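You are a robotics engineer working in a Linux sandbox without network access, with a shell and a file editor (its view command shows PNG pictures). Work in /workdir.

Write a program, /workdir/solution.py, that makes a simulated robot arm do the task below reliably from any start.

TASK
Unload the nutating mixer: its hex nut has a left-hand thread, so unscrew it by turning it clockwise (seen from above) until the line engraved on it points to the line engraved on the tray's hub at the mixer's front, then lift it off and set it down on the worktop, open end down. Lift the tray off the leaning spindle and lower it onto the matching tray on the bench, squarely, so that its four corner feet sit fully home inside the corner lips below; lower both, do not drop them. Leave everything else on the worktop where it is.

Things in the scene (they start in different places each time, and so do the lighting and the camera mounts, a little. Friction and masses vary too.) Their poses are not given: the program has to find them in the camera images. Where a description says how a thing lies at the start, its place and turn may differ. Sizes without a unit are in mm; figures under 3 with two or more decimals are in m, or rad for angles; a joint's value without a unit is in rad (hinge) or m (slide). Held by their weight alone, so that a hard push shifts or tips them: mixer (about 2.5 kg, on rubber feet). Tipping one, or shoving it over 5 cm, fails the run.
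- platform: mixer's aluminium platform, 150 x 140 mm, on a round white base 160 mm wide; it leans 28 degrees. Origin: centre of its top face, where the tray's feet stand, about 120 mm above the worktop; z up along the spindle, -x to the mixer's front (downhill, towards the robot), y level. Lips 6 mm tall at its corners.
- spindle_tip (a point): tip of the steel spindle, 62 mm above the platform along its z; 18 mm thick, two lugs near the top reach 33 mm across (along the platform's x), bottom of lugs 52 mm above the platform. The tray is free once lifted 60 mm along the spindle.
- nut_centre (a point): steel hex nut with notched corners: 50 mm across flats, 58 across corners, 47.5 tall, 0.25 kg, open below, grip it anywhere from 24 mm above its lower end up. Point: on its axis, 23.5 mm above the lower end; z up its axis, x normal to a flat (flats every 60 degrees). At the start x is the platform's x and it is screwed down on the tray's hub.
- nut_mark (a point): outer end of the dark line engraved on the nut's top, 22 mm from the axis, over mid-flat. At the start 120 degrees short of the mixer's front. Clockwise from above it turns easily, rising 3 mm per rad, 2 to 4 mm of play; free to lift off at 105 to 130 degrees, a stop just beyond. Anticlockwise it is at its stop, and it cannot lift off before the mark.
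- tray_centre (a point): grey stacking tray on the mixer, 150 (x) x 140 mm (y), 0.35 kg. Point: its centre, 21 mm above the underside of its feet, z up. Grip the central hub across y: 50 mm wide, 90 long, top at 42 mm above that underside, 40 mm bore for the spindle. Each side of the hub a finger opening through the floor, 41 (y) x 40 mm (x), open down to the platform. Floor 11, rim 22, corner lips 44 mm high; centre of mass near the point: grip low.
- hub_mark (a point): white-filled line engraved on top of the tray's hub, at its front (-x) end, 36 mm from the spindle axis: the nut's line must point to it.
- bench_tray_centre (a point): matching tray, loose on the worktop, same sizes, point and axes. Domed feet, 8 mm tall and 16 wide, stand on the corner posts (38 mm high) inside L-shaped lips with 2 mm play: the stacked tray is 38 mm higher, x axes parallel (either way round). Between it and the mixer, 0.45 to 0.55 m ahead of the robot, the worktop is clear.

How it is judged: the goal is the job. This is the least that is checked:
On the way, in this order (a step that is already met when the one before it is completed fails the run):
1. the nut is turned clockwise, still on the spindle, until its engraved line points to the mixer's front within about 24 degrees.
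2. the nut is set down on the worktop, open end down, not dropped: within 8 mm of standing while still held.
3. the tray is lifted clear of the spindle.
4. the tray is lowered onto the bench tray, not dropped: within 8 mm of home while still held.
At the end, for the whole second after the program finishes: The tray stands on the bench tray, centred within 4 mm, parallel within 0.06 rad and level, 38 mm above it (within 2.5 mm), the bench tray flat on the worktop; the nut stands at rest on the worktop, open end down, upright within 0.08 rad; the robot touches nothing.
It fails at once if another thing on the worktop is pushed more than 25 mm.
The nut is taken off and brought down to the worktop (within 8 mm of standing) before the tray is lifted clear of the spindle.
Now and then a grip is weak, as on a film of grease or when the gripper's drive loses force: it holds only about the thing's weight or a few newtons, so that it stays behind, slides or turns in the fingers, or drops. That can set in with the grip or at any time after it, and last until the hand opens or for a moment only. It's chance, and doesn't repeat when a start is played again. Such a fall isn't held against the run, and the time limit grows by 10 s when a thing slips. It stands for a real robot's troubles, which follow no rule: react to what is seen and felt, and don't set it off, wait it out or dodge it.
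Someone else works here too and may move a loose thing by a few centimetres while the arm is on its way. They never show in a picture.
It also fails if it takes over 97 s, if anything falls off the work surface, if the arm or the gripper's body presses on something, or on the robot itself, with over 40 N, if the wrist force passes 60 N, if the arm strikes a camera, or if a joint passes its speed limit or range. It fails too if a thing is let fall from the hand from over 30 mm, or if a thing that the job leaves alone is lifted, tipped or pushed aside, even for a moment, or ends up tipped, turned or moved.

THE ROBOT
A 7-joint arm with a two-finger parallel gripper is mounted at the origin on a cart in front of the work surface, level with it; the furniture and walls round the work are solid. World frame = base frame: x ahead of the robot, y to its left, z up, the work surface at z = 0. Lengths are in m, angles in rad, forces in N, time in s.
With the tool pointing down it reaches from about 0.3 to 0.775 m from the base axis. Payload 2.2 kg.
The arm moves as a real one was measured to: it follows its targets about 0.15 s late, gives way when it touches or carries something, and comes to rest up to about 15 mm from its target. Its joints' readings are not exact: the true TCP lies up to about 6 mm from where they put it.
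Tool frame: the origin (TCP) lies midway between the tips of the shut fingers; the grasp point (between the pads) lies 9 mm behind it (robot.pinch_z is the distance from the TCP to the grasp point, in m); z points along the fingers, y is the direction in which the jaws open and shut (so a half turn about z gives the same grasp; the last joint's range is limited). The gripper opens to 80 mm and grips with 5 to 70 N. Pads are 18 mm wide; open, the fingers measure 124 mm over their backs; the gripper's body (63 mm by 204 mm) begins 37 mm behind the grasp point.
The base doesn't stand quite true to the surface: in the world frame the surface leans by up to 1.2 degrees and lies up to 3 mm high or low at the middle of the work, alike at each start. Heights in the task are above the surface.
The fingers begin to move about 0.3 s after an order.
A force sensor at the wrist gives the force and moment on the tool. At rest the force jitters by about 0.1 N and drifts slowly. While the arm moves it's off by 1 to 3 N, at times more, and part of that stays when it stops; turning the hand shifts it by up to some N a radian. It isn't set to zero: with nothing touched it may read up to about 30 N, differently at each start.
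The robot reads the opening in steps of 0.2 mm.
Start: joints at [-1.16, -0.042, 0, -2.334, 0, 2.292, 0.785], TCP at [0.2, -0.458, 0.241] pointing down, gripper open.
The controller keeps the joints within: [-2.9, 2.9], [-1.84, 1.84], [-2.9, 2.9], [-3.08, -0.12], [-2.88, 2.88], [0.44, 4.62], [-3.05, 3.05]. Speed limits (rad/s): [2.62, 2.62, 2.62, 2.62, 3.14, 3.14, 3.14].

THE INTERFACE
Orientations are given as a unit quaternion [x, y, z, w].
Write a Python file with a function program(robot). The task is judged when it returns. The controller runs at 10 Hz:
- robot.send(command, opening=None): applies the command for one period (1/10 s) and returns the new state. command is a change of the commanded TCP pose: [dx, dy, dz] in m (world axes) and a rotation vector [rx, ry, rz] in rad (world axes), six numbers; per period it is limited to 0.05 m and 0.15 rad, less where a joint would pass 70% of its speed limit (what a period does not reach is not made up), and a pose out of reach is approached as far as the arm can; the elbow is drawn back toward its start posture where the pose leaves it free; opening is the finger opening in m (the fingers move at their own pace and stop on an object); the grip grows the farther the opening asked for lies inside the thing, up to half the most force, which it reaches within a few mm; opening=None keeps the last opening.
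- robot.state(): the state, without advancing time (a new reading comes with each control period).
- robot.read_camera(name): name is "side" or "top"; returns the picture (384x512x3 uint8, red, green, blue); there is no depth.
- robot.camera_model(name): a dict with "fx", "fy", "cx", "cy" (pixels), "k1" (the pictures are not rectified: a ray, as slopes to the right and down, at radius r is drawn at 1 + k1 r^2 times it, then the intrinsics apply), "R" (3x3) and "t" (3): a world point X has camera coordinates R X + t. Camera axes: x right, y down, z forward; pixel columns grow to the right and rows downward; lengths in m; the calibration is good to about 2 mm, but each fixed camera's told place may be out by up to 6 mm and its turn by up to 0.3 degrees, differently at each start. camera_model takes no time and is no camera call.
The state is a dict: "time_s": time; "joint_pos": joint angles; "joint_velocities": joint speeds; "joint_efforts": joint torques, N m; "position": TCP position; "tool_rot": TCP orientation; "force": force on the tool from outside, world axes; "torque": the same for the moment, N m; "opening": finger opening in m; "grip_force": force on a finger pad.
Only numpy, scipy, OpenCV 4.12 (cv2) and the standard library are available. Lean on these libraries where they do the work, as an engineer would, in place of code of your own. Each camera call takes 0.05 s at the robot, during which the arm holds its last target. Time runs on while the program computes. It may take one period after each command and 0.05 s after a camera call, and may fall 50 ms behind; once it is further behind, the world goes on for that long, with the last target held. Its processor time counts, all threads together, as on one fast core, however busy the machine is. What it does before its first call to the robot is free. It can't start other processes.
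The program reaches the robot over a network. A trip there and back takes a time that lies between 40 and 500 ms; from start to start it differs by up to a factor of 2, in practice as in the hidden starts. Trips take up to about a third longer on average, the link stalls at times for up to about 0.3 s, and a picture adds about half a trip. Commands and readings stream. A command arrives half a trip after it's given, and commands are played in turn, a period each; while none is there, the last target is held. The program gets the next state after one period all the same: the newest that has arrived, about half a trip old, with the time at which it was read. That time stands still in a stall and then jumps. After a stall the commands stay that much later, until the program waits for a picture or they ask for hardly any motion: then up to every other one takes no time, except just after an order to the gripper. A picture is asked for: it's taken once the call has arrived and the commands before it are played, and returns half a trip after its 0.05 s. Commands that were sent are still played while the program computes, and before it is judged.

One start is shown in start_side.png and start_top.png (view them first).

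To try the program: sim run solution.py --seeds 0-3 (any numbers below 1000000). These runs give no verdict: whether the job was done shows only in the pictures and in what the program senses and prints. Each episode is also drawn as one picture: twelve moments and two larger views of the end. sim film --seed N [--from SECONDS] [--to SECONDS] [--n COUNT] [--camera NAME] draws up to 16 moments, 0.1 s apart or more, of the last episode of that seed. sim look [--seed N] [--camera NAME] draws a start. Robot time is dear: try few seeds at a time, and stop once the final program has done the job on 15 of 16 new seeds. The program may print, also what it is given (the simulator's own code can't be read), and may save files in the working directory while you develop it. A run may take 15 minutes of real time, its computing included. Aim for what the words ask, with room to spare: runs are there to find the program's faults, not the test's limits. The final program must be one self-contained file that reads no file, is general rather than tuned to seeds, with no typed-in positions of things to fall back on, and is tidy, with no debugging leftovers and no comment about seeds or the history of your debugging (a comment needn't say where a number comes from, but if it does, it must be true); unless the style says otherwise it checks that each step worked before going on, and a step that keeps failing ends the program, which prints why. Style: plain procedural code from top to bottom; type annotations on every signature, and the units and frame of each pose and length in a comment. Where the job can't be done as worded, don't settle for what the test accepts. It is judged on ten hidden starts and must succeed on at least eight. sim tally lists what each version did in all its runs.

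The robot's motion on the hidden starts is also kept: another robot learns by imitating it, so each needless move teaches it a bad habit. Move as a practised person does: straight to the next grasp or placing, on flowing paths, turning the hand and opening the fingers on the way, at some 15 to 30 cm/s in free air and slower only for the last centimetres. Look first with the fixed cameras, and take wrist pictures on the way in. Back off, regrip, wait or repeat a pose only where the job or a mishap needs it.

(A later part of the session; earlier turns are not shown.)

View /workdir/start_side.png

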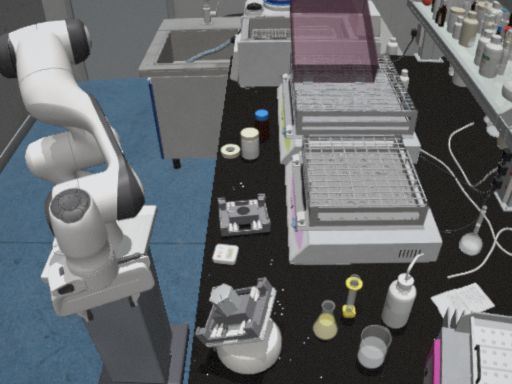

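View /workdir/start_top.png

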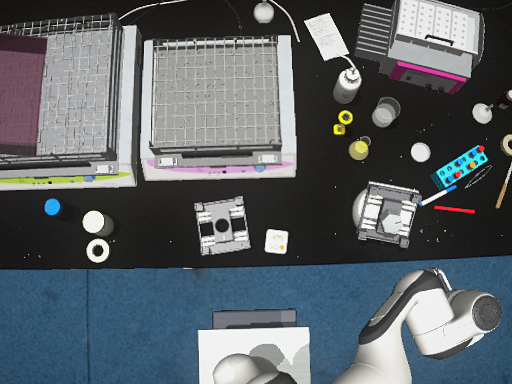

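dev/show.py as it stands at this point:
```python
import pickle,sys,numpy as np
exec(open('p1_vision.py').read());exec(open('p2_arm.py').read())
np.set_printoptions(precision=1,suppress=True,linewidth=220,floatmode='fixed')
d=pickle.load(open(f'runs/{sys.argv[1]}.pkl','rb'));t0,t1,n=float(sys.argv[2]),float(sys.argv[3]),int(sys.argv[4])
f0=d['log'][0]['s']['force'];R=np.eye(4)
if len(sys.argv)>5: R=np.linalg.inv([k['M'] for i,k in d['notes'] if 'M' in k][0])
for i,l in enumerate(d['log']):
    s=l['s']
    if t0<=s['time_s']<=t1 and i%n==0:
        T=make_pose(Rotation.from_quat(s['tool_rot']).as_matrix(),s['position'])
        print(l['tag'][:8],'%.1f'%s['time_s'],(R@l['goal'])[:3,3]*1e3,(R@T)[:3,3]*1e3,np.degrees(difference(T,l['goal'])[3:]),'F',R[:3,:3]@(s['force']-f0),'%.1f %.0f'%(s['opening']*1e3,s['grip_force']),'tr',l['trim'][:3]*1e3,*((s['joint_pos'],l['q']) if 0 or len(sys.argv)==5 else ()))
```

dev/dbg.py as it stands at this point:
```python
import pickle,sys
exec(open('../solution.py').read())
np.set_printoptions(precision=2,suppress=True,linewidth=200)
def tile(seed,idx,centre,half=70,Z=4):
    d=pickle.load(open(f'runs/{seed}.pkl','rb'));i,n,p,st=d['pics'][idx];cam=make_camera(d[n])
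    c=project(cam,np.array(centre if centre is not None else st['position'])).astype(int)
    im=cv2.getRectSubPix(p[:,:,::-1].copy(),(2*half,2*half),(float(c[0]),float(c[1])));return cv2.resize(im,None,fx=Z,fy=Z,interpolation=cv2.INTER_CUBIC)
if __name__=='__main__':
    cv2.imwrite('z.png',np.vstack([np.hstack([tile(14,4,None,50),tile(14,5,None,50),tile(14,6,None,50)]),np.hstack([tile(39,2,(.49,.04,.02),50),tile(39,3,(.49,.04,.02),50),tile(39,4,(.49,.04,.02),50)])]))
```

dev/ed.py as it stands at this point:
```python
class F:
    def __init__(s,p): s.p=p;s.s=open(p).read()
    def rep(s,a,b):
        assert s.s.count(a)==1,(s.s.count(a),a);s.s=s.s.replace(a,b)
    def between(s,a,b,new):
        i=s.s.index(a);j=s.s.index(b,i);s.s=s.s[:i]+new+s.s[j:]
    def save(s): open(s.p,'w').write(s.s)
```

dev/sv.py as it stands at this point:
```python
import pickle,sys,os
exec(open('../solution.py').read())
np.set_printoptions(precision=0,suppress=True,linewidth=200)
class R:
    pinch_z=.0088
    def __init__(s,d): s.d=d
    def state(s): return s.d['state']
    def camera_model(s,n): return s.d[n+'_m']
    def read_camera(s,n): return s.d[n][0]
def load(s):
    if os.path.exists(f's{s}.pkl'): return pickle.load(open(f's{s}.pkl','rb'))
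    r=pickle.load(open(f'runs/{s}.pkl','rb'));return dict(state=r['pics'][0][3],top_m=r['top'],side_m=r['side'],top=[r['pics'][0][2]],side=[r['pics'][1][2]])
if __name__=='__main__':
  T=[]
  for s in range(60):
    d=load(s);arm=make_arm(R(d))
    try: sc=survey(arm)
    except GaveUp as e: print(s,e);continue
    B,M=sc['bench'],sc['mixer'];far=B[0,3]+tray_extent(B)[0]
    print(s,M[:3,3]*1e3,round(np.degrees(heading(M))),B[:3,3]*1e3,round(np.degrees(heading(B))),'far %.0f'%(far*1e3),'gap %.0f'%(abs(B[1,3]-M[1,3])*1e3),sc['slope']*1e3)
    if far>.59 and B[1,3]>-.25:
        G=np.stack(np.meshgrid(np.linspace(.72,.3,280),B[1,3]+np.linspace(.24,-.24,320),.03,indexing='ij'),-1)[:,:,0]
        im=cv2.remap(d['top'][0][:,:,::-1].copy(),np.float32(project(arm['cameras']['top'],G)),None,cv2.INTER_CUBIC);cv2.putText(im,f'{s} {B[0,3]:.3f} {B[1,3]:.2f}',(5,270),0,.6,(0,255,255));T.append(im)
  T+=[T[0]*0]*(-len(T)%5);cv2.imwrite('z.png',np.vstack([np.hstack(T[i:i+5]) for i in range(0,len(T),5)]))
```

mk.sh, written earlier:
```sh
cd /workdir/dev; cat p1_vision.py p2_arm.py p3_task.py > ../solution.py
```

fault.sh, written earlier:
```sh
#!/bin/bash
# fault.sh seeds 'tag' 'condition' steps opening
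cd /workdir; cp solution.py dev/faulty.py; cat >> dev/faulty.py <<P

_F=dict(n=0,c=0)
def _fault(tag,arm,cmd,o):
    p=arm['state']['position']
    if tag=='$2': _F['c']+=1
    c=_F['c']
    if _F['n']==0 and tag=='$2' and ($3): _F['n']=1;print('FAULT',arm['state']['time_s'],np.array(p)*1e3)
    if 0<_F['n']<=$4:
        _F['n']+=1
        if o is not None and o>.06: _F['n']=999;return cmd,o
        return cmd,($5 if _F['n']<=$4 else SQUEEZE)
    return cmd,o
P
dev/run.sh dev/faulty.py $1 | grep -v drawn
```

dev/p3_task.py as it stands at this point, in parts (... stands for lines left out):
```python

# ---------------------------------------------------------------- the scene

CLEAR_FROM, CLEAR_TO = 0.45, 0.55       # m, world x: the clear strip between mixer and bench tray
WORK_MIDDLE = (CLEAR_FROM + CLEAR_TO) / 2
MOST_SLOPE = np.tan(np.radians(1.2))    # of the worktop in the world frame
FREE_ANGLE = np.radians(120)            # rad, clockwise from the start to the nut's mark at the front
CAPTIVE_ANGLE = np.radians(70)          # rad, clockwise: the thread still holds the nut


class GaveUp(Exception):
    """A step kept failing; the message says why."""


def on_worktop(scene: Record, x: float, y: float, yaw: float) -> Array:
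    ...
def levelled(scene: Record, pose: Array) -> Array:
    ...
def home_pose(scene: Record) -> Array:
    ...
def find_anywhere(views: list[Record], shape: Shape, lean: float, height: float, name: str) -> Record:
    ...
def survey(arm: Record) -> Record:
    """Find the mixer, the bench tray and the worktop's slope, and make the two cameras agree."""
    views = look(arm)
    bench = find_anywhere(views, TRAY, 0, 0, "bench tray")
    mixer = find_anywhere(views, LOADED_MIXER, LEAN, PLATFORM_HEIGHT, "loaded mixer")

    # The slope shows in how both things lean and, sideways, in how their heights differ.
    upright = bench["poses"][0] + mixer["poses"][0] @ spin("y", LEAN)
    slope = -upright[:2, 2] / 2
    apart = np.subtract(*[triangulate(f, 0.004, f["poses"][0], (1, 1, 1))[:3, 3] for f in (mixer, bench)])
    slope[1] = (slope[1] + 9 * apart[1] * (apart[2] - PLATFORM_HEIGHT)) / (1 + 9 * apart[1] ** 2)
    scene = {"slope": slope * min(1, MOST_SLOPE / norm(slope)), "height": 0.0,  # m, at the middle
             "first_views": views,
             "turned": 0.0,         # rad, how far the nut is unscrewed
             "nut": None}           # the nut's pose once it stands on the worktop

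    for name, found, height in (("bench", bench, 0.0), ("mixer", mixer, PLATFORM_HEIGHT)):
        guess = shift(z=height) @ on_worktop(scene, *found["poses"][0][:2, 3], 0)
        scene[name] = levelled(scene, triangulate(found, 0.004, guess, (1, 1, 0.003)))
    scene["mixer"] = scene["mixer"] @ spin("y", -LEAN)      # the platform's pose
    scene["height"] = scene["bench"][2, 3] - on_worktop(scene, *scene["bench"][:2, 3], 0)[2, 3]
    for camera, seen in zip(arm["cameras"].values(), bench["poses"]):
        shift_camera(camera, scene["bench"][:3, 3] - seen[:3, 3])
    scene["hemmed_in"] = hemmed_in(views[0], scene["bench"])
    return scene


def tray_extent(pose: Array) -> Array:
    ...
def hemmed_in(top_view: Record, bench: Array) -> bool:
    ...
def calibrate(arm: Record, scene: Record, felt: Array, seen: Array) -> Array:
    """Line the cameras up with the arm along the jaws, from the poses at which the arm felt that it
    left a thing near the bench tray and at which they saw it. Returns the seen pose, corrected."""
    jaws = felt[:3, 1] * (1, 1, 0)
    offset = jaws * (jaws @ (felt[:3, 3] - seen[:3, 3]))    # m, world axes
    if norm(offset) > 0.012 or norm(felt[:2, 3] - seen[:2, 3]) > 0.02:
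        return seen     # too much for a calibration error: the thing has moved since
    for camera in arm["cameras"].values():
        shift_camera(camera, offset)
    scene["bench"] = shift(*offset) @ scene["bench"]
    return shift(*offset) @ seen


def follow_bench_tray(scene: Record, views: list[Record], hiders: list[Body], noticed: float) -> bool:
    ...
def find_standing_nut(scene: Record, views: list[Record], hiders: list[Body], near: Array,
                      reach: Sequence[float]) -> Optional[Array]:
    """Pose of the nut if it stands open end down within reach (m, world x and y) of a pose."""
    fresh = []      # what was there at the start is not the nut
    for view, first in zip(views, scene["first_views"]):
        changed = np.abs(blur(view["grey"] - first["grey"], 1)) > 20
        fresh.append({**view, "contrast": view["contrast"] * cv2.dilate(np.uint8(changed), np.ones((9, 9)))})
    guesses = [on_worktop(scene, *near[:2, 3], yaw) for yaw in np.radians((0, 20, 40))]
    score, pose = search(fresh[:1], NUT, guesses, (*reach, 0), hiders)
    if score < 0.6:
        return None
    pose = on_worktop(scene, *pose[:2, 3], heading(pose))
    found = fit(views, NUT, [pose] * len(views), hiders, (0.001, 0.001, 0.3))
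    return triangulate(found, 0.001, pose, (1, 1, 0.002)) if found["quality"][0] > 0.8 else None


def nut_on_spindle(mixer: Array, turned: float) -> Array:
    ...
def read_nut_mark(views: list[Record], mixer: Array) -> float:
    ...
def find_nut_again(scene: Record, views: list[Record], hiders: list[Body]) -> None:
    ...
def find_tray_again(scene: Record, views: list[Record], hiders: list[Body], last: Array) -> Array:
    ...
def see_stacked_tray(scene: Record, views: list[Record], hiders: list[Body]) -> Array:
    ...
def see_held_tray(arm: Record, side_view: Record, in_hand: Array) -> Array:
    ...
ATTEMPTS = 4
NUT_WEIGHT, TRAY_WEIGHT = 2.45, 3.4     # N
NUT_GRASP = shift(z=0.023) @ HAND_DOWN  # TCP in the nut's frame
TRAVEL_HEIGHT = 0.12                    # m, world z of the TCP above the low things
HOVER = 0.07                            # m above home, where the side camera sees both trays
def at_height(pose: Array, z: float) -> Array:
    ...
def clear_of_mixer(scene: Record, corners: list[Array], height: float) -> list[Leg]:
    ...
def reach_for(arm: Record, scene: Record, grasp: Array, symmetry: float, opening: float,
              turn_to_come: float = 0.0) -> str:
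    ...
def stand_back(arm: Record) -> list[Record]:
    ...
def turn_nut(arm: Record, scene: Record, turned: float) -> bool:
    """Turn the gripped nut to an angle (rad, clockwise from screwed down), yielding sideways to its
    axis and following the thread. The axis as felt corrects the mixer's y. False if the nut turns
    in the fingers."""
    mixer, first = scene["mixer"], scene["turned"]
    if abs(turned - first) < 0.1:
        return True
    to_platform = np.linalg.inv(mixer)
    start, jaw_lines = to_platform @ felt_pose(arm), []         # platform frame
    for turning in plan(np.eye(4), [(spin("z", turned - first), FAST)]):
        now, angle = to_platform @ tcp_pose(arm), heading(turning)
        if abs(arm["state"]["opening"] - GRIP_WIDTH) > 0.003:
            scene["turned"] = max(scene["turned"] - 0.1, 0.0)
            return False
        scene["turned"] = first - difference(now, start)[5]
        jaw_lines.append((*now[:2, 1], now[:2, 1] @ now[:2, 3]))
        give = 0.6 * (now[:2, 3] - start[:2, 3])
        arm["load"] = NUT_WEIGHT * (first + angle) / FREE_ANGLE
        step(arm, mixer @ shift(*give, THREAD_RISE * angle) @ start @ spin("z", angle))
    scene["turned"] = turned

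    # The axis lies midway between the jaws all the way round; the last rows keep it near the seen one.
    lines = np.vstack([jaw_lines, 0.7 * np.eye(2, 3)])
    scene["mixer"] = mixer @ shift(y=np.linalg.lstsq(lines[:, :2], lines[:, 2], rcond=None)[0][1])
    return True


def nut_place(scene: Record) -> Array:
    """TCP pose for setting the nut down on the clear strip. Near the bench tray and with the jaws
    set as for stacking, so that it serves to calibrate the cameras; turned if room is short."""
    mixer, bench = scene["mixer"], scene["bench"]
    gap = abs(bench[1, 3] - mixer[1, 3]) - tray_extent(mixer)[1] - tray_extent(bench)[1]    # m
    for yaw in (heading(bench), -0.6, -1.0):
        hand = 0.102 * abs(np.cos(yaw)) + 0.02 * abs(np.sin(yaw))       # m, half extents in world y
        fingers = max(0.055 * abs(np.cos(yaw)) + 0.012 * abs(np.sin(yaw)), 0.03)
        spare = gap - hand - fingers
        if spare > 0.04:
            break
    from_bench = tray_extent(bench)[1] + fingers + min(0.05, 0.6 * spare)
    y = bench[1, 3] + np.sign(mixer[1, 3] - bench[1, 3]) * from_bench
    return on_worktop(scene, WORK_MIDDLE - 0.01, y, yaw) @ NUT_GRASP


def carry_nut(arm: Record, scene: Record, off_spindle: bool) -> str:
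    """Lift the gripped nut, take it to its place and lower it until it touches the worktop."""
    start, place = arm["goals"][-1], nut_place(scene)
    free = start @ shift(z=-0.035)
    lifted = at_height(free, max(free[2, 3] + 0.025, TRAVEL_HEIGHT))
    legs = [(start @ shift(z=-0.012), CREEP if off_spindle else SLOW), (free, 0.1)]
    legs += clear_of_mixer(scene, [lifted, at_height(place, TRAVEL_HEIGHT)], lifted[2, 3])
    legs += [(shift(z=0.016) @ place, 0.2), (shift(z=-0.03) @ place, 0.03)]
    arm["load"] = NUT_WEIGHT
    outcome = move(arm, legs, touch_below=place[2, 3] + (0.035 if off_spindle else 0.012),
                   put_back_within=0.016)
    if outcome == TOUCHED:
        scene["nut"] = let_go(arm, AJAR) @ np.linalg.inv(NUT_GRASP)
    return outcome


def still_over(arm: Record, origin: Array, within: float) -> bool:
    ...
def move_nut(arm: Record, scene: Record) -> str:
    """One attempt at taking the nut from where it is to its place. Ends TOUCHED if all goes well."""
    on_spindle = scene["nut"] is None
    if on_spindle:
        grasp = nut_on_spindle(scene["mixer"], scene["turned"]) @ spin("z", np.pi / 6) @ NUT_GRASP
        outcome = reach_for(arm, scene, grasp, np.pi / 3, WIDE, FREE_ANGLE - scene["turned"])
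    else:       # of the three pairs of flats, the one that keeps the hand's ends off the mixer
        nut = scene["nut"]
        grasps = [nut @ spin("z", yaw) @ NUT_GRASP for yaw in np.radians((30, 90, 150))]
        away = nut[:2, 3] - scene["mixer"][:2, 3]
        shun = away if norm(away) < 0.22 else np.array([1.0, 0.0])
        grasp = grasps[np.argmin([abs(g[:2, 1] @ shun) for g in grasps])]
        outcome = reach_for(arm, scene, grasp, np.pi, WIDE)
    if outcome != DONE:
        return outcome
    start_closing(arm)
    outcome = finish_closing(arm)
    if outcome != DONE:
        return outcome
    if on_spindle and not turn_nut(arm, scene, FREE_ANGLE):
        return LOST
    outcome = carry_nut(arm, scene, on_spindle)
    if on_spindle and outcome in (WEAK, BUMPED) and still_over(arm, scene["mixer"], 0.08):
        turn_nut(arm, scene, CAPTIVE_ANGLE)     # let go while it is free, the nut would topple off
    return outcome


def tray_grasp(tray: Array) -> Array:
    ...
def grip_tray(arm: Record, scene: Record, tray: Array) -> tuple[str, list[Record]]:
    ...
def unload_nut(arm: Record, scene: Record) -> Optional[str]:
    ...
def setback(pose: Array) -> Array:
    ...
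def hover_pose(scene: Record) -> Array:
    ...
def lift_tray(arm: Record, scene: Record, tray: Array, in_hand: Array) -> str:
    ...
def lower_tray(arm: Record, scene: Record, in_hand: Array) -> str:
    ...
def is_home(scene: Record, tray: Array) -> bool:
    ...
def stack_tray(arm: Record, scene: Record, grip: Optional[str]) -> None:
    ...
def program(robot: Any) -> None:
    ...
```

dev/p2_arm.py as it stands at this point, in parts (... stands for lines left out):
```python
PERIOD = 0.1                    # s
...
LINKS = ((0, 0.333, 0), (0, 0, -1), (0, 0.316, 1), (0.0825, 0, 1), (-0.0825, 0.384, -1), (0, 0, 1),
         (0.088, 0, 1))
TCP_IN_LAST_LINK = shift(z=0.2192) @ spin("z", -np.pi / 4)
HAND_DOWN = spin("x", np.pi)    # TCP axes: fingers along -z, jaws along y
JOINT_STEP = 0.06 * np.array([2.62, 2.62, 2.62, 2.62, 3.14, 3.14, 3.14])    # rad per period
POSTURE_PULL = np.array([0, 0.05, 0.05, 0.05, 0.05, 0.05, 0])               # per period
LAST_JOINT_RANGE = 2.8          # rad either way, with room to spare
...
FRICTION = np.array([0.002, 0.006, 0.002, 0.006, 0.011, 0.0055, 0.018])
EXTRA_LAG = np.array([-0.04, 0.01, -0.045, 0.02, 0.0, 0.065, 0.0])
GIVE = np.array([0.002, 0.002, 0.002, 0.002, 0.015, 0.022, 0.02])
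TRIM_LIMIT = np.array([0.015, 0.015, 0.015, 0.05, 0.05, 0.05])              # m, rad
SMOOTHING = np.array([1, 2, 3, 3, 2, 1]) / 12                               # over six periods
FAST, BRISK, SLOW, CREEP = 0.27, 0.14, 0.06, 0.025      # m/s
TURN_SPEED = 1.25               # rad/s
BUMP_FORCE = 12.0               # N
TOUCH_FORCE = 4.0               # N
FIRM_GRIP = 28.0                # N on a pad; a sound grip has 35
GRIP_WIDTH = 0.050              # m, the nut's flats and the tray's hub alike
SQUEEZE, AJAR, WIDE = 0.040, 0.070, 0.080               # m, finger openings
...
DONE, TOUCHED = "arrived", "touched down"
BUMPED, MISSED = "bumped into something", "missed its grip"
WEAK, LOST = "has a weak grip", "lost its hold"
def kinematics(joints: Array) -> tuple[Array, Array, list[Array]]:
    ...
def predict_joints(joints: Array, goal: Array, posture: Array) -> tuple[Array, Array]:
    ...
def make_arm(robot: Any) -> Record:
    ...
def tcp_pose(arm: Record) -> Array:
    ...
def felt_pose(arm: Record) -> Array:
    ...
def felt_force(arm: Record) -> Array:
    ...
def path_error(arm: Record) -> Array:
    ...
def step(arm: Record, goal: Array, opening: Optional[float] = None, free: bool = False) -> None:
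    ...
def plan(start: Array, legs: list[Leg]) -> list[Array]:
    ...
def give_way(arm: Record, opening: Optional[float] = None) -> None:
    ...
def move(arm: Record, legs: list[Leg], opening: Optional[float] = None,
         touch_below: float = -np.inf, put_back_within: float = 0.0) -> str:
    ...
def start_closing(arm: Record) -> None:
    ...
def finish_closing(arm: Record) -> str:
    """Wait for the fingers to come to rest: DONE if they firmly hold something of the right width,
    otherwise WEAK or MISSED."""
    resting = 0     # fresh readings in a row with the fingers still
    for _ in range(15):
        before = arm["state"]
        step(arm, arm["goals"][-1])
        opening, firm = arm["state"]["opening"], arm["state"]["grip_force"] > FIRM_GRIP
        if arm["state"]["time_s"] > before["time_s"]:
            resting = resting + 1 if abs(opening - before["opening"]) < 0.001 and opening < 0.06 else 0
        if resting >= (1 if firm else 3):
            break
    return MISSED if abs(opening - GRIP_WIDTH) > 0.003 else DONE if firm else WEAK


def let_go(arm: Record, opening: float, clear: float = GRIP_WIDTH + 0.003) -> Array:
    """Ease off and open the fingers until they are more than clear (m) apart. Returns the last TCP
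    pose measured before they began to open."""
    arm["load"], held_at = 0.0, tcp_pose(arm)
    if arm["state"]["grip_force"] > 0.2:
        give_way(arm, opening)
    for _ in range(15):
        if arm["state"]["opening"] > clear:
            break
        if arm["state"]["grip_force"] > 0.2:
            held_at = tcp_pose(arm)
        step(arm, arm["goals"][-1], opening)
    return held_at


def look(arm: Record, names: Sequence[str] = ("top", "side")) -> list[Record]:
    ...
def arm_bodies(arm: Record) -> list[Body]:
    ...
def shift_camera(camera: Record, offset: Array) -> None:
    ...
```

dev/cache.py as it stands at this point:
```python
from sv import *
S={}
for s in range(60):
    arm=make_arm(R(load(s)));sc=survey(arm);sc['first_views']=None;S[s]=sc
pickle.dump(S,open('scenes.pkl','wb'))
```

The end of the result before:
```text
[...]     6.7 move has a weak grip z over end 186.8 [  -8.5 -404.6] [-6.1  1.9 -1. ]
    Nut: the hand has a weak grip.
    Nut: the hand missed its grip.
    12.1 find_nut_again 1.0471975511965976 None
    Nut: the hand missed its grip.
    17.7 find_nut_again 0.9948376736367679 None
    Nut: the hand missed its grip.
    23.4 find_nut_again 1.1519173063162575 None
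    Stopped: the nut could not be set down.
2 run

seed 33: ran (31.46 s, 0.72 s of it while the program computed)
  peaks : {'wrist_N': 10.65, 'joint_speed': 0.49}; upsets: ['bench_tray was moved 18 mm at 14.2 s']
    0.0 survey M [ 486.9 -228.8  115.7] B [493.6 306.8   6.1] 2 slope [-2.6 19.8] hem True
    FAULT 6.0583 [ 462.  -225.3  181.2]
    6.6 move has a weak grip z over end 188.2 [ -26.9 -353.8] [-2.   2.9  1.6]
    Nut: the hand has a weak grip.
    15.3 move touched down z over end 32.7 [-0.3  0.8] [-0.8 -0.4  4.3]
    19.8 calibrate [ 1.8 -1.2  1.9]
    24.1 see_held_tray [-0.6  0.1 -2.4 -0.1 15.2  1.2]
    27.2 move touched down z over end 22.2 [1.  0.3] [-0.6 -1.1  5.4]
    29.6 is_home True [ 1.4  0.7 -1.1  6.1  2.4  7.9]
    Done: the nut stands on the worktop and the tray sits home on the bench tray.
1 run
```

```bash
cd /workdir/dev; python3 show.py 30 8.2 16.5 2 M | cut -c1-125; python3 show.py 32 6.5 16 2 M | cut -c1-125; python3 - <<'E'
from dbg import *
cv2.imwrite('z.png',np.vstack([np.hstack([tile(30,k,(.49,.03,.02),40) for k in (2,3,5,6)]),np.hstack([tile(32,k,(.49,-.31,.18),40) for k in (2,3,4,5)])]))
E
```

View /workdir/dev/z.png

```text
turn_nut 8.4 [ 8.1  3.9 70.8] [ 8.3  4.0 70.9] [-0.2 -0.4  1.4] F [-2.1  0.5 -0.2] 50.2 23 tr [3.0 0.9 1.5]
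turn_nut 8.6 [ 8.3  4.0 70.5] [ 8.4  4.5 71.2] [ 2.8 -0.1 -4.1] F [-1.6 -0.1 -1.8] 50.2 23 tr [3.0 0.9 1.5]
turn_nut 8.8 [ 8.2  4.4 69.9] [ 8.1  4.9 71.1] [  6.6   0.3 -11.3] F [-2.2 -0.3 -0.8] 50.2 23 tr [3.0 0.9 1.5]
turn_nut 9.0 [ 8.0  4.4 69.1] [ 7.8  4.8 70.6] [  8.6   0.5 -15.3] F [-1.0  0.7 -2.6] 50.2 23 tr [3.0 0.9 1.5]
turn_nut 9.2 [ 7.9  4.5 68.5] [ 7.5  4.9 70.1] [  8.0   0.5 -14.0] F [-2.4 -0.5 -0.9] 50.2 23 tr [3.0 0.9 1.5]
turn_nut 9.4 [ 7.7  4.6 68.2] [ 7.1  4.9 69.6] [ 4.7  0.3 -7.8] F [-1.9  0.5 -1.2] 50.2 23 tr [3.0 0.9 1.5]
let_go 9.6 [ 7.0  5.0 69.3] [ 6.8  5.2 69.3] [ 1.6  0.1 -1.9] F [-1.3 -0.4 -1.4] 50.2 23 tr [3.0 0.9 1.5]
let_go 9.8 [ 7.0  5.0 69.3] [ 6.9  4.9 69.1] [ 0.9 -0.0 -0.5] F [-1.5 -0.4 -0.3] 50.2 23 tr [3.0 0.9 1.5]
let_go 10.0 [ 7.0  5.0 69.3] [ 7.0  5.0 69.2] [ 0.8 -0.0 -0.4] F [-0.4  0.1  0.2] 58.7 0 tr [3.0 0.9 1.5]
reach_fo 10.2 [ 6.6  4.8 69.3] [ 7.4  4.7 69.2] [ 0.9 -0.0 -0.5] F [ 0.0 -0.1  0.0] 77.6 0 tr [2.9 0.9 1.5]
reach_fo 10.4 [ 3.9  3.4 69.0] [ 7.1  5.3 69.3] [ 0.9 -0.0 -0.4] F [-0.0 -0.2  0.1] 79.9 0 tr [2.8 1.0 1.5]
reach_fo 10.6 [ 0.9  1.8 68.7] [ 5.7  6.3 69.5] [ 0.6 -0.1  0.1] F [-0.6 -0.5  0.0] 79.9 0 tr [2.9 0.8 1.5]
reach_fo 10.8 [ 0.0  1.3 68.7] [ 2.7  4.6 68.3] [0.2 0.0 0.6] F [-0.7 -0.8 -0.8] 79.9 0 tr [3.1 0.4 1.6]
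finish_c 11.0 [ 0.0  1.3 68.7] [ 2.1  3.4 67.8] [0.0 0.0 0.6] F [-0.1 -0.3 -0.5] 79.9 0 tr [3.2 0.2 1.7]
finish_c 11.2 [ 0.0  1.3 68.7] [ 2.2  3.2 67.8] [0.0 0.0 0.6] F [-0.3 -0.3 -0.5] 79.3 0 tr [3.2 0.2 1.7]
finish_c 11.4 [ 0.0  1.3 68.7] [ 2.2  3.2 67.8] [0.1 0.0 0.6] F [-0.2 -0.3 -0.4] 61.9 0 tr [3.2 0.2 1.7]
finish_c 11.6 [ 0.0  1.3 68.7] [ 2.1  3.1 67.7] [0.0 0.1 0.6] F [-0.6 -0.8  0.3] 50.7 34 tr [3.2 0.2 1.7]
turn_nut 11.8 [ 2.1  3.1 67.8] [ 2.1  3.1 67.8] [-0.2  0.0  1.1] F [-0.6 -0.7  0.2] 50.7 34 tr [3.2 0.2 1.7]
turn_nut 12.0 [ 2.2  3.1 68.1] [ 2.7  2.9 67.8] [-2.3 -0.2  5.1] F [-1.9 -0.1  0.3] 50.7 34 tr [3.2 0.2 1.7]
turn_nut 12.2 [ 2.7  2.9 68.7] [ 3.2  2.6 67.8] [-5.9 -0.5 12.0] F [-2.1 -1.4  2.3] 50.7 34 tr [3.2 0.2 1.7]
turn_nut 12.4 [ 3.2  3.0 69.4] [ 4.6  3.1 68.2] [-7.9 -0.8 15.9] F [-2.9 -0.3 -1.5] 50.7 34 tr [3.2 0.2 1.7]
turn_nut 12.6 [ 3.8  3.4 70.1] [ 5.4  4.5 68.9] [-7.1 -0.9 14.7] F [-1.8  1.2 -2.1] 50.7 34 tr [3.2 0.2 1.7]
turn_nut 12.8 [ 4.6  4.3 70.3] [ 7.3  5.5 69.6] [-3.8 -0.8  8.5] F [-2.3 -0.4 -2.2] 50.7 34 tr [3.2 0.2 1.7]
carry_nu 13.0 [ 5.2  4.6 70.6] [ 8.2  5.7 69.9] [-0.7 -0.5  2.6] F [-4.1 -1.3  1.1] 50.7 34 tr [3.2 0.2 1.7]
carry_nu 13.2 [ 5.2  4.6 72.5] [ 8.3  5.9 70.0] [ 0.2 -0.4  1.0] F [-5.0 -1.9  1.0] 50.7 34 tr [ 2.8 -0.0  1.6]
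carry_nu 13.4 [ 5.2  4.6 76.7] [ 7.7  5.8 70.1] [ 0.1 -0.3  1.0] F [-2.8 -0.8 -0.2] 50.7 34 tr [ 2.0 -0.4  1.3]
carry_nu 13.6 [ 5.2  4.6 84.9] [ 7.3  6.3 71.0] [ 0.3 -0.1  0.3] F [-1.5 -0.4 -3.2] 50.7 34 tr [ 1.4 -0.8  1.0]
carry_nu 13.8 [  8.7   2.8 102.0] [ 7.4  6.3 76.3] [ 0.2 -0.2  0.2] F [-2.0  0.0 -3.8] 50.7 34 tr [ 1.0 -1.4  0.7]
carry_nu 14.0 [ 20.0 -14.8 117.9] [11.1  3.5 89.4] [-1.0 -2.4  3.5] F [-2.4  1.6 -4.2] 50.7 34 tr [ 0.3 -1.7  0.4]
carry_nu 14.2 [ 35.8 -55.9 118.8] [ 20.9 -12.5 109.0] [-3.6 -6.2  9.7] F [-2.7  1.0 -1.9] 50.7 34 tr [ 0.3 -1.7  0.4]
carry_nu 14.4 [  51.7 -106.7  111.6] [ 35.3 -50.6 119.8] [-4.8 -8.4 13.9] F [-0.8  0.7 -2.0] 50.7 34 tr [ 0.3 -1.7  0.4]
carry_nu 14.6 [  64.7 -154.4  101.3] [  43.4 -101.7  114.0] [-4.8 -7.5 14.3] F [ 0.4 -1.3 -2.8] 50.7 34 tr [ 0.3 -1.7  0.4]
carry_nu 14.8 [  63.3 -185.3   76.0] [  57.3 -146.9  106.9] [-3.6 -5.8 11.0] F [-0.7  0.2 -2.9] 50.7 34 tr [ 0.3 -1.7  0.4]
carry_nu 15.0 [  45.3 -196.7   33.5] [  63.6 -181.7   86.3] [-2.0 -3.8  5.2] F [ 1.0 -0.4 -2.5] 50.7 34 tr [ 0.3 -1.7  0.4]
carry_nu 15.2 [  23.2 -200.7  -11.2] [  47.4 -198.9   43.3] [-1.4 -1.6  1.3] F [ 0.1 -1.8 -2.6] 50.7 34 tr [ 0.3 -1.7  0.4]
carry_nu 15.4 [   3.8 -202.6  -49.2] [  21.9 -204.2   -8.7] [-1.6 -0.9  0.1] F [-4.2  0.7 -3.8] 50.7 34 tr [ 0.3 -1.7  0.4]
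carry_nu 15.6 [ -10.2 -203.3  -76.1] [   5.6 -207.0  -45.4] [-1.6 -1.2 -0.4] F [-1.9  0.1 -2.1] 50.7 34 tr [ 0.3 -1.7  0.4]
carry_nu 15.8 [ -16.9 -203.5  -88.9] [  -8.6 -207.7  -72.5] [-1.6 -0.8 -0.5] F [-2.7  1.6 -3.1] 50.7 34 tr [ 0.3 -1.7  0.4]
carry_nu 16.0 [ -20.0 -203.7  -94.8] [ -11.8 -207.0  -84.8] [-1.4 -0.8 -0.5] F [ 0.7 -0.7  3.5] 50.9 34 tr [ 0.4 -1.2  0.4]
let_go 16.2 [ -11.8 -207.1  -85.1] [ -11.8 -207.1  -85.1] [-1.2 -0.8 -0.5] F [ 3.9 -1.8 11.3] 50.9 34 tr [-0.0 -0.7  0.4]
let_go 16.4 [ -11.8 -207.1  -85.1] [ -11.9 -207.2  -84.4] [-1.0 -0.6 -0.6] F [-0.4  0.8  0.8] 50.9 34 tr [-0.0 -0.7  0.4]
turn_nut 6.7 [  9.0 -12.2  72.9] [ 10.6 -15.3  71.5] [-4.1 -0.1  4.4] F [-6.6  2.3  1.6] 50.2 19 tr [ 3.2 -0.6  1.6]
turn_nut 6.9 [ 10.5 -15.5  71.3] [ 10.4 -15.6  71.6] [-1.1 -0.4 -1.4] F [-7.2  2.2  1.5] 50.2 20 tr [ 3.2 -0.6  1.6]
turn_nut 7.1 [ 10.5 -15.4  70.9] [ 10.4 -15.6  71.5] [ 2.7 -0.6 -8.5] F [-5.6  2.7  1.5] 50.2 19 tr [ 3.2 -0.6  1.6]
turn_nut 7.3 [ 10.6 -15.5  70.2] [ 10.6 -15.4  71.4] [  6.6  -1.0 -15.8] F [-4.0  3.2  0.3] 50.2 19 tr [ 3.2 -0.6  1.6]
turn_nut 7.5 [ 10.7 -15.1  69.4] [ 10.7 -14.9  70.9] [  7.8  -1.1 -17.7] F [-3.2  1.8  1.0] 50.2 19 tr [ 3.2 -0.6  1.6]
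turn_nut 7.7 [ 10.5 -15.3  69.0] [ 10.2 -15.6  70.6] [  5.6  -0.8 -13.0] F [-1.0 -0.5  0.5] 50.2 19 tr [ 3.2 -0.6  1.6]
turn_nut 7.9 [ 10.3 -15.4  68.8] [  9.9 -15.2  69.8] [ 1.9 -0.4 -5.3] F [-0.5  0.7  1.5] 50.2 19 tr [ 3.2 -0.6  1.6]
let_go 8.1 [  9.9 -15.2  69.8] [  9.9 -15.1  69.5] [-0.3 -0.2 -0.8] F [-0.9  0.4  2.2] 50.2 19 tr [ 3.2 -0.6  1.6]
let_go 8.3 [  9.9 -15.2  69.8] [ 10.2 -14.6  69.5] [-0.5 -0.1 -0.2] F [-1.3  0.2  0.7] 50.2 19 tr [ 3.2 -0.6  1.6]
let_go 8.5 [  9.9 -15.2  69.8] [ 10.3 -14.5  69.5] [-0.5 -0.2 -0.2] F [-0.3  0.2  0.3] 65.9 0 tr [ 3.2 -0.6  1.6]
reach_fo 8.7 [  8.1 -14.6  69.6] [ 10.2 -14.7  69.6] [-0.5 -0.2 -0.2] F [-0.2 -0.0  0.0] 79.3 0 tr [ 3.0 -0.7  1.6]
reach_fo 8.9 [  3.5 -13.0  69.1] [ 10.1 -15.2  69.8] [-0.5 -0.2 -0.3] F [ 0.1 -0.2  0.3] 79.9 0 tr [ 2.9 -0.8  1.6]
reach_fo 9.1 [  0.4 -11.8  68.7] [  7.5 -16.0  69.5] [-0.4 -0.1 -0.1] F [-0.1  0.3  0.3] 79.9 0 tr [ 3.0 -0.7  1.6]
start_cl 9.3 [  0.0 -11.7  68.7] [  3.0 -14.4  68.0] [-0.2  0.1  0.1] F [0.2 0.2 0.4] 79.9 0 tr [ 3.1 -0.3  1.8]
finish_c 9.5 [  0.0 -11.7  68.7] [  2.8 -13.3  67.6] [-0.2  0.1  0.2] F [-0.3 -0.3  0.0] 79.9 0 tr [ 3.1 -0.3  1.8]
finish_c 9.7 [  0.0 -11.7  68.7] [  2.9 -13.1  67.5] [-0.2  0.1  0.2] F [-0.3 -0.1  0.2] 73.8 0 tr [ 3.1 -0.3  1.8]
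finish_c 9.9 [  0.0 -11.7  68.7] [  3.3 -12.7  67.6] [-0.2  0.1  0.3] F [ 0.0 -0.4  2.3] 55.5 34 tr [ 3.1 -0.3  1.8]
let_go 10.1 [  3.3 -12.7  67.7] [  3.3 -12.6  67.7] [-0.2  0.1  0.3] F [-0.1  0.5  1.1] 55.3 35 tr [ 3.1 -0.3  1.8]
let_go 10.3 [  3.3 -12.7  67.7] [  3.5 -12.6  67.7] [-0.2  0.1  0.3] F [-1.2  0.1  0.6] 55.3 35 tr [ 3.1 -0.3  1.8]
let_go 10.5 [  3.3 -12.7  67.7] [  3.7 -12.5  67.7] [-0.2  0.1  0.3] F [-0.1 -0.3  0.1] 61.5 0 tr [ 3.1 -0.3  1.8]
stand_ba 10.7 [  3.3 -12.7  68.9] [  4.1 -12.2  67.7] [-0.2  0.0  0.3] F [-0.2  0.0 -0.1] 78.2 0 tr [ 3.0 -0.4  1.7]
stand_ba 10.9 [  3.3 -12.7  80.3] [  4.4 -12.1  67.7] [-0.2  0.0  0.4] F [ 0.3 -0.1 -0.1] 79.9 0 tr [ 2.8 -0.5  1.6]
stand_ba 11.1 [  0.4 -12.5 111.6] [  5.8 -13.5  70.3] [-0.5 -1.1  0.4] F [ 0.4  0.6 -0.9] 79.9 0 tr [ 2.5 -0.6  1.5]
stand_ba 11.3 [-15.0 -11.6 155.2] [  9.1 -11.7  89.5] [-0.5 -5.4  1.4] F [ 0.4 -1.0 -0.8] 79.9 0 tr [ 2.5 -0.6  1.5]
stand_ba 11.5 [-44.0  -9.9 199.1] [ -0.3  -5.8 130.4] [  0.3 -10.5   3.0] F [ 1.8  0.5 -1.9] 79.9 0 tr [ 2.5 -0.6  1.5]
stand_ba 11.7 [-72.3  -8.2 235.8] [-32.7   0.1 178.8] [  1.8 -10.5   3.2] F [ 1.4  2.4 -0.7] 79.9 0 tr [ 2.5 -0.6  1.5]
stand_ba 11.9 [-86.3  -7.4 254.0] [-63.6  -1.0 225.8] [ 1.8 -6.0  2.0] F [-2.6 -1.8  2.1] 79.9 0 tr [ 2.5 -0.6  1.5]
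stand_ba 12.1 [-88.5  -7.3 256.8] [-79.2  -4.6 253.4] [ 0.5 -2.2  0.8] F [-1.2 -0.3  1.5] 79.9 0 tr [ 2.5 -0.6  1.5]
reach_fo 13.0 [-82.9  -7.5 251.6] [-82.8  -9.0 258.4] [-0.2  0.2 -0.5] F [-0.1  0.3 -0.2] 79.9 0 tr [ 2.1 -0.1 -0.0]
reach_fo 13.2 [-60.5  -8.3 231.1] [-82.1  -8.4 255.3] [ 1.0  5.9 -3.0] F [-0.3  0.3 -0.4] 79.9 0 tr [ 1.6  0.5 -1.3]
reach_fo 13.4 [-25.1  -9.5 198.1] [-66.0 -11.4 237.3] [ 1.4 10.9 -6.1] F [ 1.5 -2.1 -0.4] 79.9 0 tr [ 1.6  0.5 -1.3]
reach_fo 13.6 [  1.2 -10.7 163.1] [-29.1 -17.4 209.1] [ 0.3  9.0 -6.6] F [1.5 1.1 0.2] 79.9 0 tr [ 1.6  0.5 -1.3]
reach_fo 13.8 [  5.0 -11.4 129.9] [ -3.0 -18.5 177.9] [-0.4  4.2 -4.4] F [ 0.1 -1.6  1.5] 79.9 0 tr [ 1.6  0.5 -1.3]
reach_fo 14.0 [  0.6 -11.7 103.7] [  0.8 -15.4 140.5] [-0.1  1.3 -1.6] F [ 2.0 -0.8 -1.1] 79.9 0 tr [ 1.6  0.5 -1.3]
reach_fo 14.2 [ -0.0 -11.7  86.9] [ -3.6 -12.6 110.2] [ 0.3  0.8 -0.4] F [-0.0  0.3  0.3] 79.9 0 tr [ 1.6  0.5 -1.3]
reach_fo 14.4 [ -0.0 -11.7  75.7] [ -4.4 -12.1  90.9] [ 0.5  0.8 -0.1] F [-0.5 -0.6 -0.3] 79.9 0 tr [ 2.2  0.5 -1.1]
reach_fo 14.6 [ -0.0 -11.7  69.5] [ -3.3 -11.5  78.3] [ 0.6  0.6 -0.0] F [-0.1 -0.1 -0.2] 79.9 0 tr [ 3.3  0.4 -0.6]
reach_fo 14.8 [  0.0 -11.7  68.1] [-1.5 -9.8 70.2] [0.5 0.5 0.1] F [-0.3 -0.1 -0.6] 79.9 0 tr [ 3.9  0.1 -0.2]
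finish_c 15.0 [  0.0 -11.7  68.1] [-0.2 -9.7 66.8] [0.4 0.3 0.2] F [-0.2 -0.3 -0.2] 79.9 0 tr [ 4.1 -0.1 -0.1]
finish_c 15.2 [  0.0 -11.7  68.1] [ 0.5 -9.8 66.9] [0.4 0.2 0.2] F [0.0 0.1 0.5] 79.9 0 tr [ 4.1 -0.1 -0.1]
finish_c 15.4 [  0.0 -11.7  68.1] [ 0.6 -9.5 66.8] [0.4 0.2 0.2] F [ 0.1 -0.1  0.3] 64.2 0 tr [ 4.1 -0.1 -0.1]
finish_c 15.6 [  0.0 -11.7  68.1] [ 0.5 -9.7 66.8] [0.5 0.1 0.2] F [-0.2  0.0  0.1] 54.3 34 tr [ 4.1 -0.1 -0.1]
let_go 15.8 [ 0.5 -9.7 66.8] [ 0.5 -9.7 66.7] [0.6 0.1 0.1] F [-0.2  0.2  0.9] 54.3 34 tr [ 4.1 -0.1 -0.1]
```

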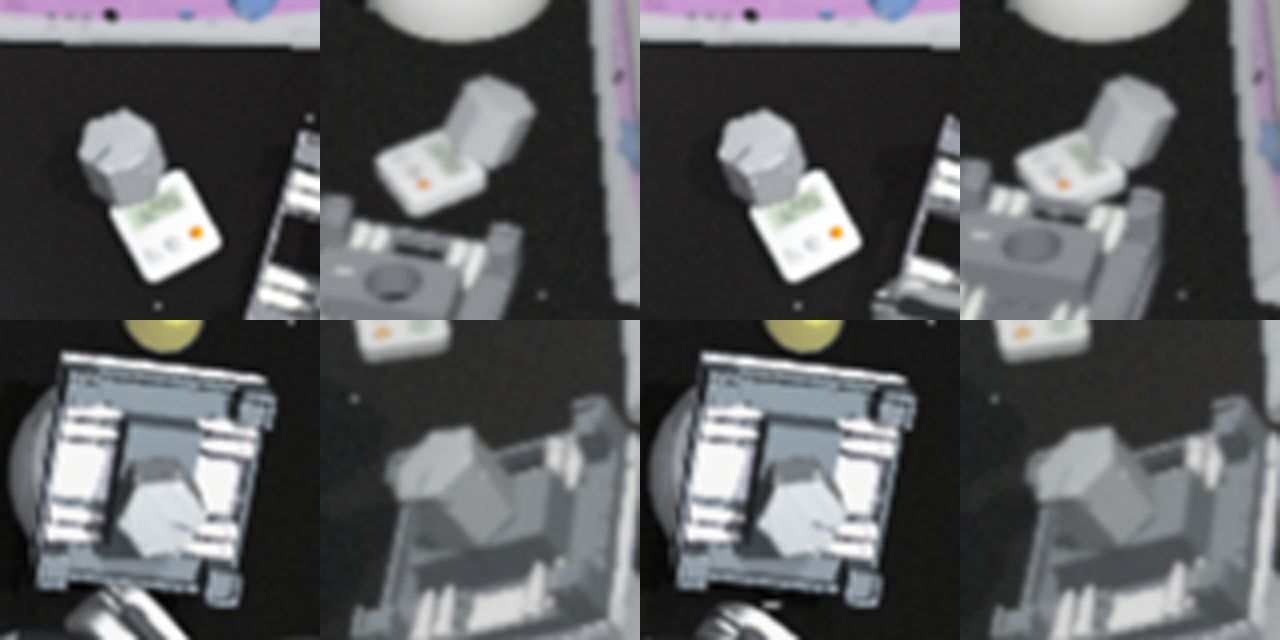

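```bash
cd /workdir/dev; python3 show.py 32 2.6 6.6 2 M | cut -c1-125; python3 - <<'E'
from ed import F
f=F('p3_task.py')
f.between('def nut_place(','def carry_nut','''def nut_place(scene: Record) -> Array:
    """TCP pose for setting the nut down on a bare spot of the clear strip. Near the bench tray and
    with the jaws as for stacking, so that it serves to calibrate the cameras; turned if room is short."""
    mixer, bench = scene["mixer"], scene["bench"]
    gap = abs(bench[1, 3] - mixer[1, 3]) - tray_extent(mixer)[1] - tray_extent(bench)[1]    # m
    for yaw in (heading(bench), -0.6, -1.0):
        hand = np.abs(spin("z", yaw)[:2, :2]) @ (0.025, 0.102)      # m, half extents in world x and y
        fingers = max(0.055 * abs(np.cos(yaw)) + 0.012 * abs(np.sin(yaw)), 0.03)
        spare = gap - hand[1] - fingers
        if spare > 0.04:
            break
    side, liked = np.sign(mixer[1, 3] - bench[1, 3]), min(0.05, 0.6 * spare)    # m from the bench tray
    disc = np.array([np.c_[ring(radius, 48), np.full(48, 0.01)] for radius in np.linspace(0.015, 0.045, 7)])
    places, costs = [], []
    for x, room in itertools.product(np.linspace(0.49, min(0.53, 0.595 - hand[0]), 5),
                                     np.linspace(0.7 * liked, max(liked, spare - 0.02), 12)):
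        places.append(on_worktop(scene, x, bench[1, 3] + side * (tray_extent(bench)[1] + fingers + room), yaw))
        cluttered = (grey_at(scene["first_views"][0], carried(places[-1], disc)) > BRIGHT).mean()
        costs.append(cluttered + 0.1 * np.hypot(x - WORK_MIDDLE, room - liked))
    return places[np.argmin(costs)] @ NUT_GRASP


''')
f.rep('> 170)','> BRIGHT)')
f.rep('''CAPTIVE_ANGLE = np.radians(70)          # rad, clockwise: the thread still holds the nut
''','''BRIGHT = 170                            # grey level of a thing against the dark worktop
''')
f.rep('''turn_nut(arm, scene, CAPTIVE_ANGLE)     # let go while it is free, the nut would topple off''','''turn_nut(arm, scene, 0.1)       # screw it back down: a loose nut topples off when let go''')
f.rep('''    start, jaw_lines = to_platform @ felt_pose(arm), []         # platform frame
''','''    start, jaw_lines = to_platform @ felt_pose(arm), []         # platform frame
    widest = arm["state"]["opening"] + 0.003                    # m
''')
f.rep('''if abs(arm["state"]["opening"] - GRIP_WIDTH) > 0.003:''','''if not SQUEEZE + 0.004 < arm["state"]["opening"] < widest:''')
f.save()
f=F('p2_arm.py')
f.rep('''    return MISSED if abs(opening - GRIP_WIDTH) > 0.003 else DONE if firm else WEAK
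''','''    if not -0.003 < opening - GRIP_WIDTH < 0.006:       # m; the nut may sit a little askew
        return MISSED
    return DONE if firm else WEAK
''')
f.between('def let_go','    arm["load"], held_at','''def let_go(arm: Record, opening: float, clear: float = 0.0) -> Array:
    """Ease off and open the fingers until they have let go and are over clear (m) apart. Returns
    the last TCP pose measured before they began to open."""
    clear = max(clear, arm["state"]["opening"] + 0.003)
''')
f.save()
E
sh mk.sh; cat > np.py <<'E'
from sv import *
import time
S=pickle.load(open('scenes.pkl','rb'));T=[]
for s,sc in S.items():
    d=load(s);arm=make_arm(R(d));sc['first_views']=look(arm);t=time.process_time();P=nut_place(sc);t=time.process_time()-t
    G=np.stack(np.meshgrid(np.linspace(.62,.38,120),P[1,3]+np.linspace(.15,-.15,150),.01,indexing='ij'),-1)[:,:,0]
    im=cv2.remap(d['top'][0][:,:,::-1].copy(),np.float32(project(arm['cameras']['top'],G)),None,cv2.INTER_CUBIC);cv2.putText(im,f'{s} {P[0,3]:.3f} {heading(P):.1f}',(2,115),0,.4,(0,255,255))
    cv2.circle(im,(75,int((.62-P[0,3])*500)),15,(0,0,255));T.append(im)
print(t);cv2.imwrite('z.png',np.vstack([np.hstack(T[i:i+10]) for i in range(0,len(T),10)]))
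E
python3 np.py
```

View /workdir/dev/z.png

```text
reach_fo 2.7 [  1.6   0.1 106.9] [  1.8  -4.9 146.5] [ 1.2  0.6 -4.0] F [0.6 1.2 0.7] 79.9 0 tr [0.0 0.0 0.0]
reach_fo 2.9 [ 0.0  0.0 87.8] [ -2.3  -0.5 118.5] [ 0.4  0.5 -0.8] F [-0.6  0.9 -0.5] 79.9 0 tr [0.0 0.0 0.0]
reach_fo 3.1 [ 0.0  0.0 75.2] [-5.2 -0.4 93.8] [ 0.4  0.6 -0.0] F [-0.5  0.6 -0.3] 79.9 0 tr [ 0.8 -0.0  0.4]
reach_fo 3.3 [ 0.0  0.0 67.4] [-3.7  0.2 80.1] [0.5 0.5 0.2] F [-1.8  1.1 -0.3] 79.9 0 tr [ 2.0 -0.1  1.0]
reach_fo 3.5 [ 0.0  0.0 65.1] [-2.0  0.5 70.8] [0.5 0.3 0.2] F [-0.3 -0.5  0.3] 79.9 0 tr [ 2.8 -0.3  1.4]
start_cl 3.7 [ 0.0  0.0 65.0] [-0.4  1.9 66.0] [0.4 0.2 0.3] F [-0.0  0.8  0.4] 79.9 0 tr [ 3.2 -0.6  1.6]
finish_c 3.9 [ 0.0  0.0 65.0] [ 0.7  1.9 65.6] [0.3 0.1 0.3] F [0.3 0.4 0.3] 79.9 0 tr [ 3.2 -0.6  1.6]
finish_c 4.1 [ 0.0  0.0 65.0] [ 1.2  1.2 65.9] [0.2 0.0 0.2] F [ 2.5 -3.1 -0.0] 73.8 2 tr [ 3.2 -0.6  1.6]
finish_c 4.3 [ 0.0  0.0 65.0] [ 5.1 -5.7 66.8] [-0.4 -0.4 -0.4] F [ 4.4 -7.6 -1.7] 55.3 4 tr [ 3.2 -0.6  1.6]
finish_c 4.5 [ 0.0  0.0 65.0] [ 6.3 -8.0 66.6] [-0.5 -0.5 -0.6] F [ 2.5 -5.3  2.5] 50.0 35 tr [ 3.2 -0.6  1.6]
turn_nut 4.7 [ 6.3 -8.0 66.8] [ 6.4 -8.0 66.7] [-1.6 -0.5  1.4] F [ 2.1 -5.3  1.0] 50.0 35 tr [ 3.2 -0.6  1.6]
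turn_nut 4.9 [ 6.6 -8.2 67.2] [ 6.8 -8.8 66.9] [-5.5 -0.0  8.7] F [-1.1 -0.5  0.9] 50.0 35 tr [ 3.2 -0.6  1.6]
turn_nut 5.1 [ 6.6 -8.5 67.9] [ 7.1 -8.9 67.0] [-9.1  0.3 15.6] F [-1.6 -0.5  0.1] 50.0 35 tr [ 3.2 -0.6  1.6]
turn_nut 5.3 [ 7.1 -8.7 68.7] [ 8.9 -9.4 67.6] [-10.2   0.3  17.4] F [-0.7  0.0 -1.0] 50.0 35 tr [ 3.2 -0.6  1.6]
turn_nut 5.5 [ 8.7 -9.0 69.4] [ 11.1 -10.1  68.3] [-10.6   0.2  17.7] F [-2.3  1.5 -1.5] 50.0 35 tr [ 3.2 -0.6  1.6]
turn_nut 5.7 [ 9.4 -9.7 70.2] [ 11.7 -11.7  68.9] [-11.1   0.3  18.3] F [-3.3 -1.0 -1.9] 50.0 35 tr [ 3.2 -0.6  1.6]
turn_nut 5.9 [  9.5 -10.5  70.9] [ 11.6 -12.7  69.2] [-11.3   0.4  18.2] F [-3.5 -0.2 -1.4] 50.0 35 tr [ 3.2 -0.6  1.6]
turn_nut 6.1 [  9.4 -11.2  71.7] [ 11.4 -13.7  69.6] [-11.4   0.5  18.1] F [-3.9 -0.0  0.1] 50.0 35 tr [ 3.2 -0.6  1.6]
turn_nut 6.3 [  9.3 -11.5  72.4] [ 11.3 -13.9  70.2] [-10.6   0.5  16.8] F [-4.8  1.4  0.1] 50.2 19 tr [ 3.2 -0.6  1.6]
turn_nut 6.5 [  9.2 -11.7  72.8] [ 11.0 -14.5  71.0] [-8.2  0.3 12.2] F [-5.1  1.9  1.0] 50.2 19 tr [ 3.2 -0.6  1.6]
0.005475945999999787
```

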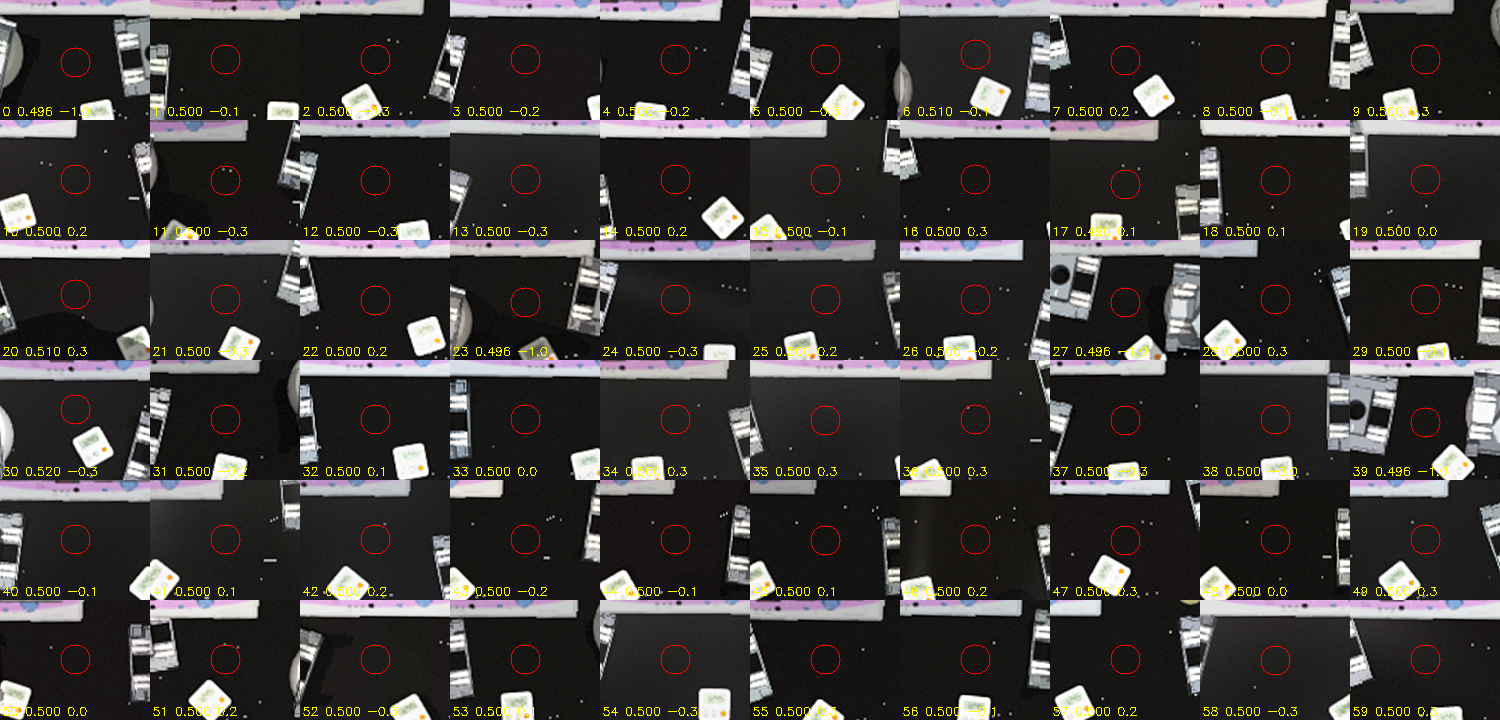

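```bash
cd /workdir/dev; python3 - <<'E'
from ed import F
f=F('p3_task.py')
f.rep('BRIGHT = 170 ','BRIGHT = 155 ')
f.rep('np.hypot(x - WORK_MIDDLE, room - liked)','np.hypot(x - WORK_MIDDLE - 0.01, room - liked)')
f.rep('norm(offset) > 0.012 or norm(felt[:2, 3] - seen[:2, 3]) > 0.02:','norm(offset) > 0.016 or norm(felt[:2, 3] - seen[:2, 3]) > 0.025:')
f.save()
E
sh mk.sh; python3 - <<'E'
from sv import *
S=pickle.load(open('scenes.pkl','rb'))
for s,sc in S.items():
    arm=make_arm(R(load(s)));v=look(arm)
    if hemmed_in(v[0],sc['bench'])!=sc['hemmed_in']: print(s,sc['bench'][:2,3]*1e3,sc['hemmed_in'])
E
./fault.sh 30,32 turn_nut 'c==12' 40 0.0497; ./fault.sh 34 carry_nut 'c>15 and p[2]<.20' 3 0.062
```

```text
seed 30: ran (32.8 s, 0.88 s of it while the program computed)
  peaks : {'wrist_N': 13.83, 'joint_speed': 0.4}
    0.0 survey M [454.7 264.1 125.6] B [ 423.6 -116.7   -0.6] -15 slope [-8.8 17.7] hem False
    FAULT 7.175 [428.7 263.  187.5]
    8.3 move has a weak grip z over end 197.5 [-91.1 202.9] [-2.1 -1.4  0.3]
    Nut: the hand has a weak grip.
    18.1 move touched down z over end 35.1 [-0.  -1.6] [-2.3 -1.   5.6]
    22.6 calibrate [ 7.2 -0.4  5.3]
    26.5 see_held_tray [ 0.7 -0.2 -2.   0.5 -9.3 10. ]
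    28.8 move touched down z over end 26.6 [1.5 0. ] [-1.9  0.2  4. ]
    30.9 is_home True [ 2.   1.6 -0.8  9.9  3.3  2.5]
    Done: the nut stands on the worktop and the tray sits home on the bench tray.
seed 32: ran (33.78 s, 0.82 s of it while the program computed)
  peaks : {'wrist_N': 14.86, 'joint_speed': 0.44}
    0.0 survey M [ 507.1 -312.4  113.3] B [479.8 263.3   5.3] 7 slope [-6.  20.1] hem True
    FAULT 5.575 [ 484.4 -321.7  179.3]
    6.7 move has a weak grip z over end 187.0 [ -28.5 -400.3] [-5.4  1.8 -1.9]
    Nut: the hand has a weak grip.
    17.4 move touched down z over end 29.1 [ 1.4 -0.1] [-2.  -0.8  7.1]
    22.1 calibrate [ -0.9 -11.8  -0. ]
    26.5 see_held_tray [ 0.9  0.1  1.1  0.1 16.2  0.7]
    29.2 move touched down z over end 25.2 [ 2.2 -0.1] [-1.8 -1.5  4.6]
    31.7 is_home True [  3.4   0.2  -0.4   9.  -15.2 -12.7]
    Done: the nut stands on the worktop and the tray sits home on the bench tray.
2 run

seed 34: ran (36.73 s, 1.21 s of it while the program computed)
  peaks : {'wrist_N': 17.33, 'joint_speed': 0.61}
    0.0 survey M [442.3 263.  123.9] B [ 461.8 -227.5   -0.3] 16 slope [-9.7  8.3] hem True
    FAULT 10.4833 [479.7  30.4 197. ]
    11.4 move lost its hold z over end 46.5 [ 0.8 -4.2] [-1.1  1.2 -0.6]
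    Nut: the hand lost its hold.
    14.0 find_nut_again 2.0943951023931953 [479.7 -89.    0.1]
    20.7 move touched down z over end 31.2 [0.8 0.6] [-1.4  0.4  5.1]
    25.4 calibrate [-0.2  1.3  1.6]
    29.6 see_held_tray [-0.4 -0.1  0.9  0.3 -2.5 -2.8]
    32.4 move touched down z over end 25.6 [ 1.8 -0.1] [-3.1  2.2  4.7]
    34.8 is_home True [ 0.9  2.1 -1.4  7.6  1.7  2.5]
    Done: the nut stands on the worktop and the tray sits home on the bench tray.
1 run
```

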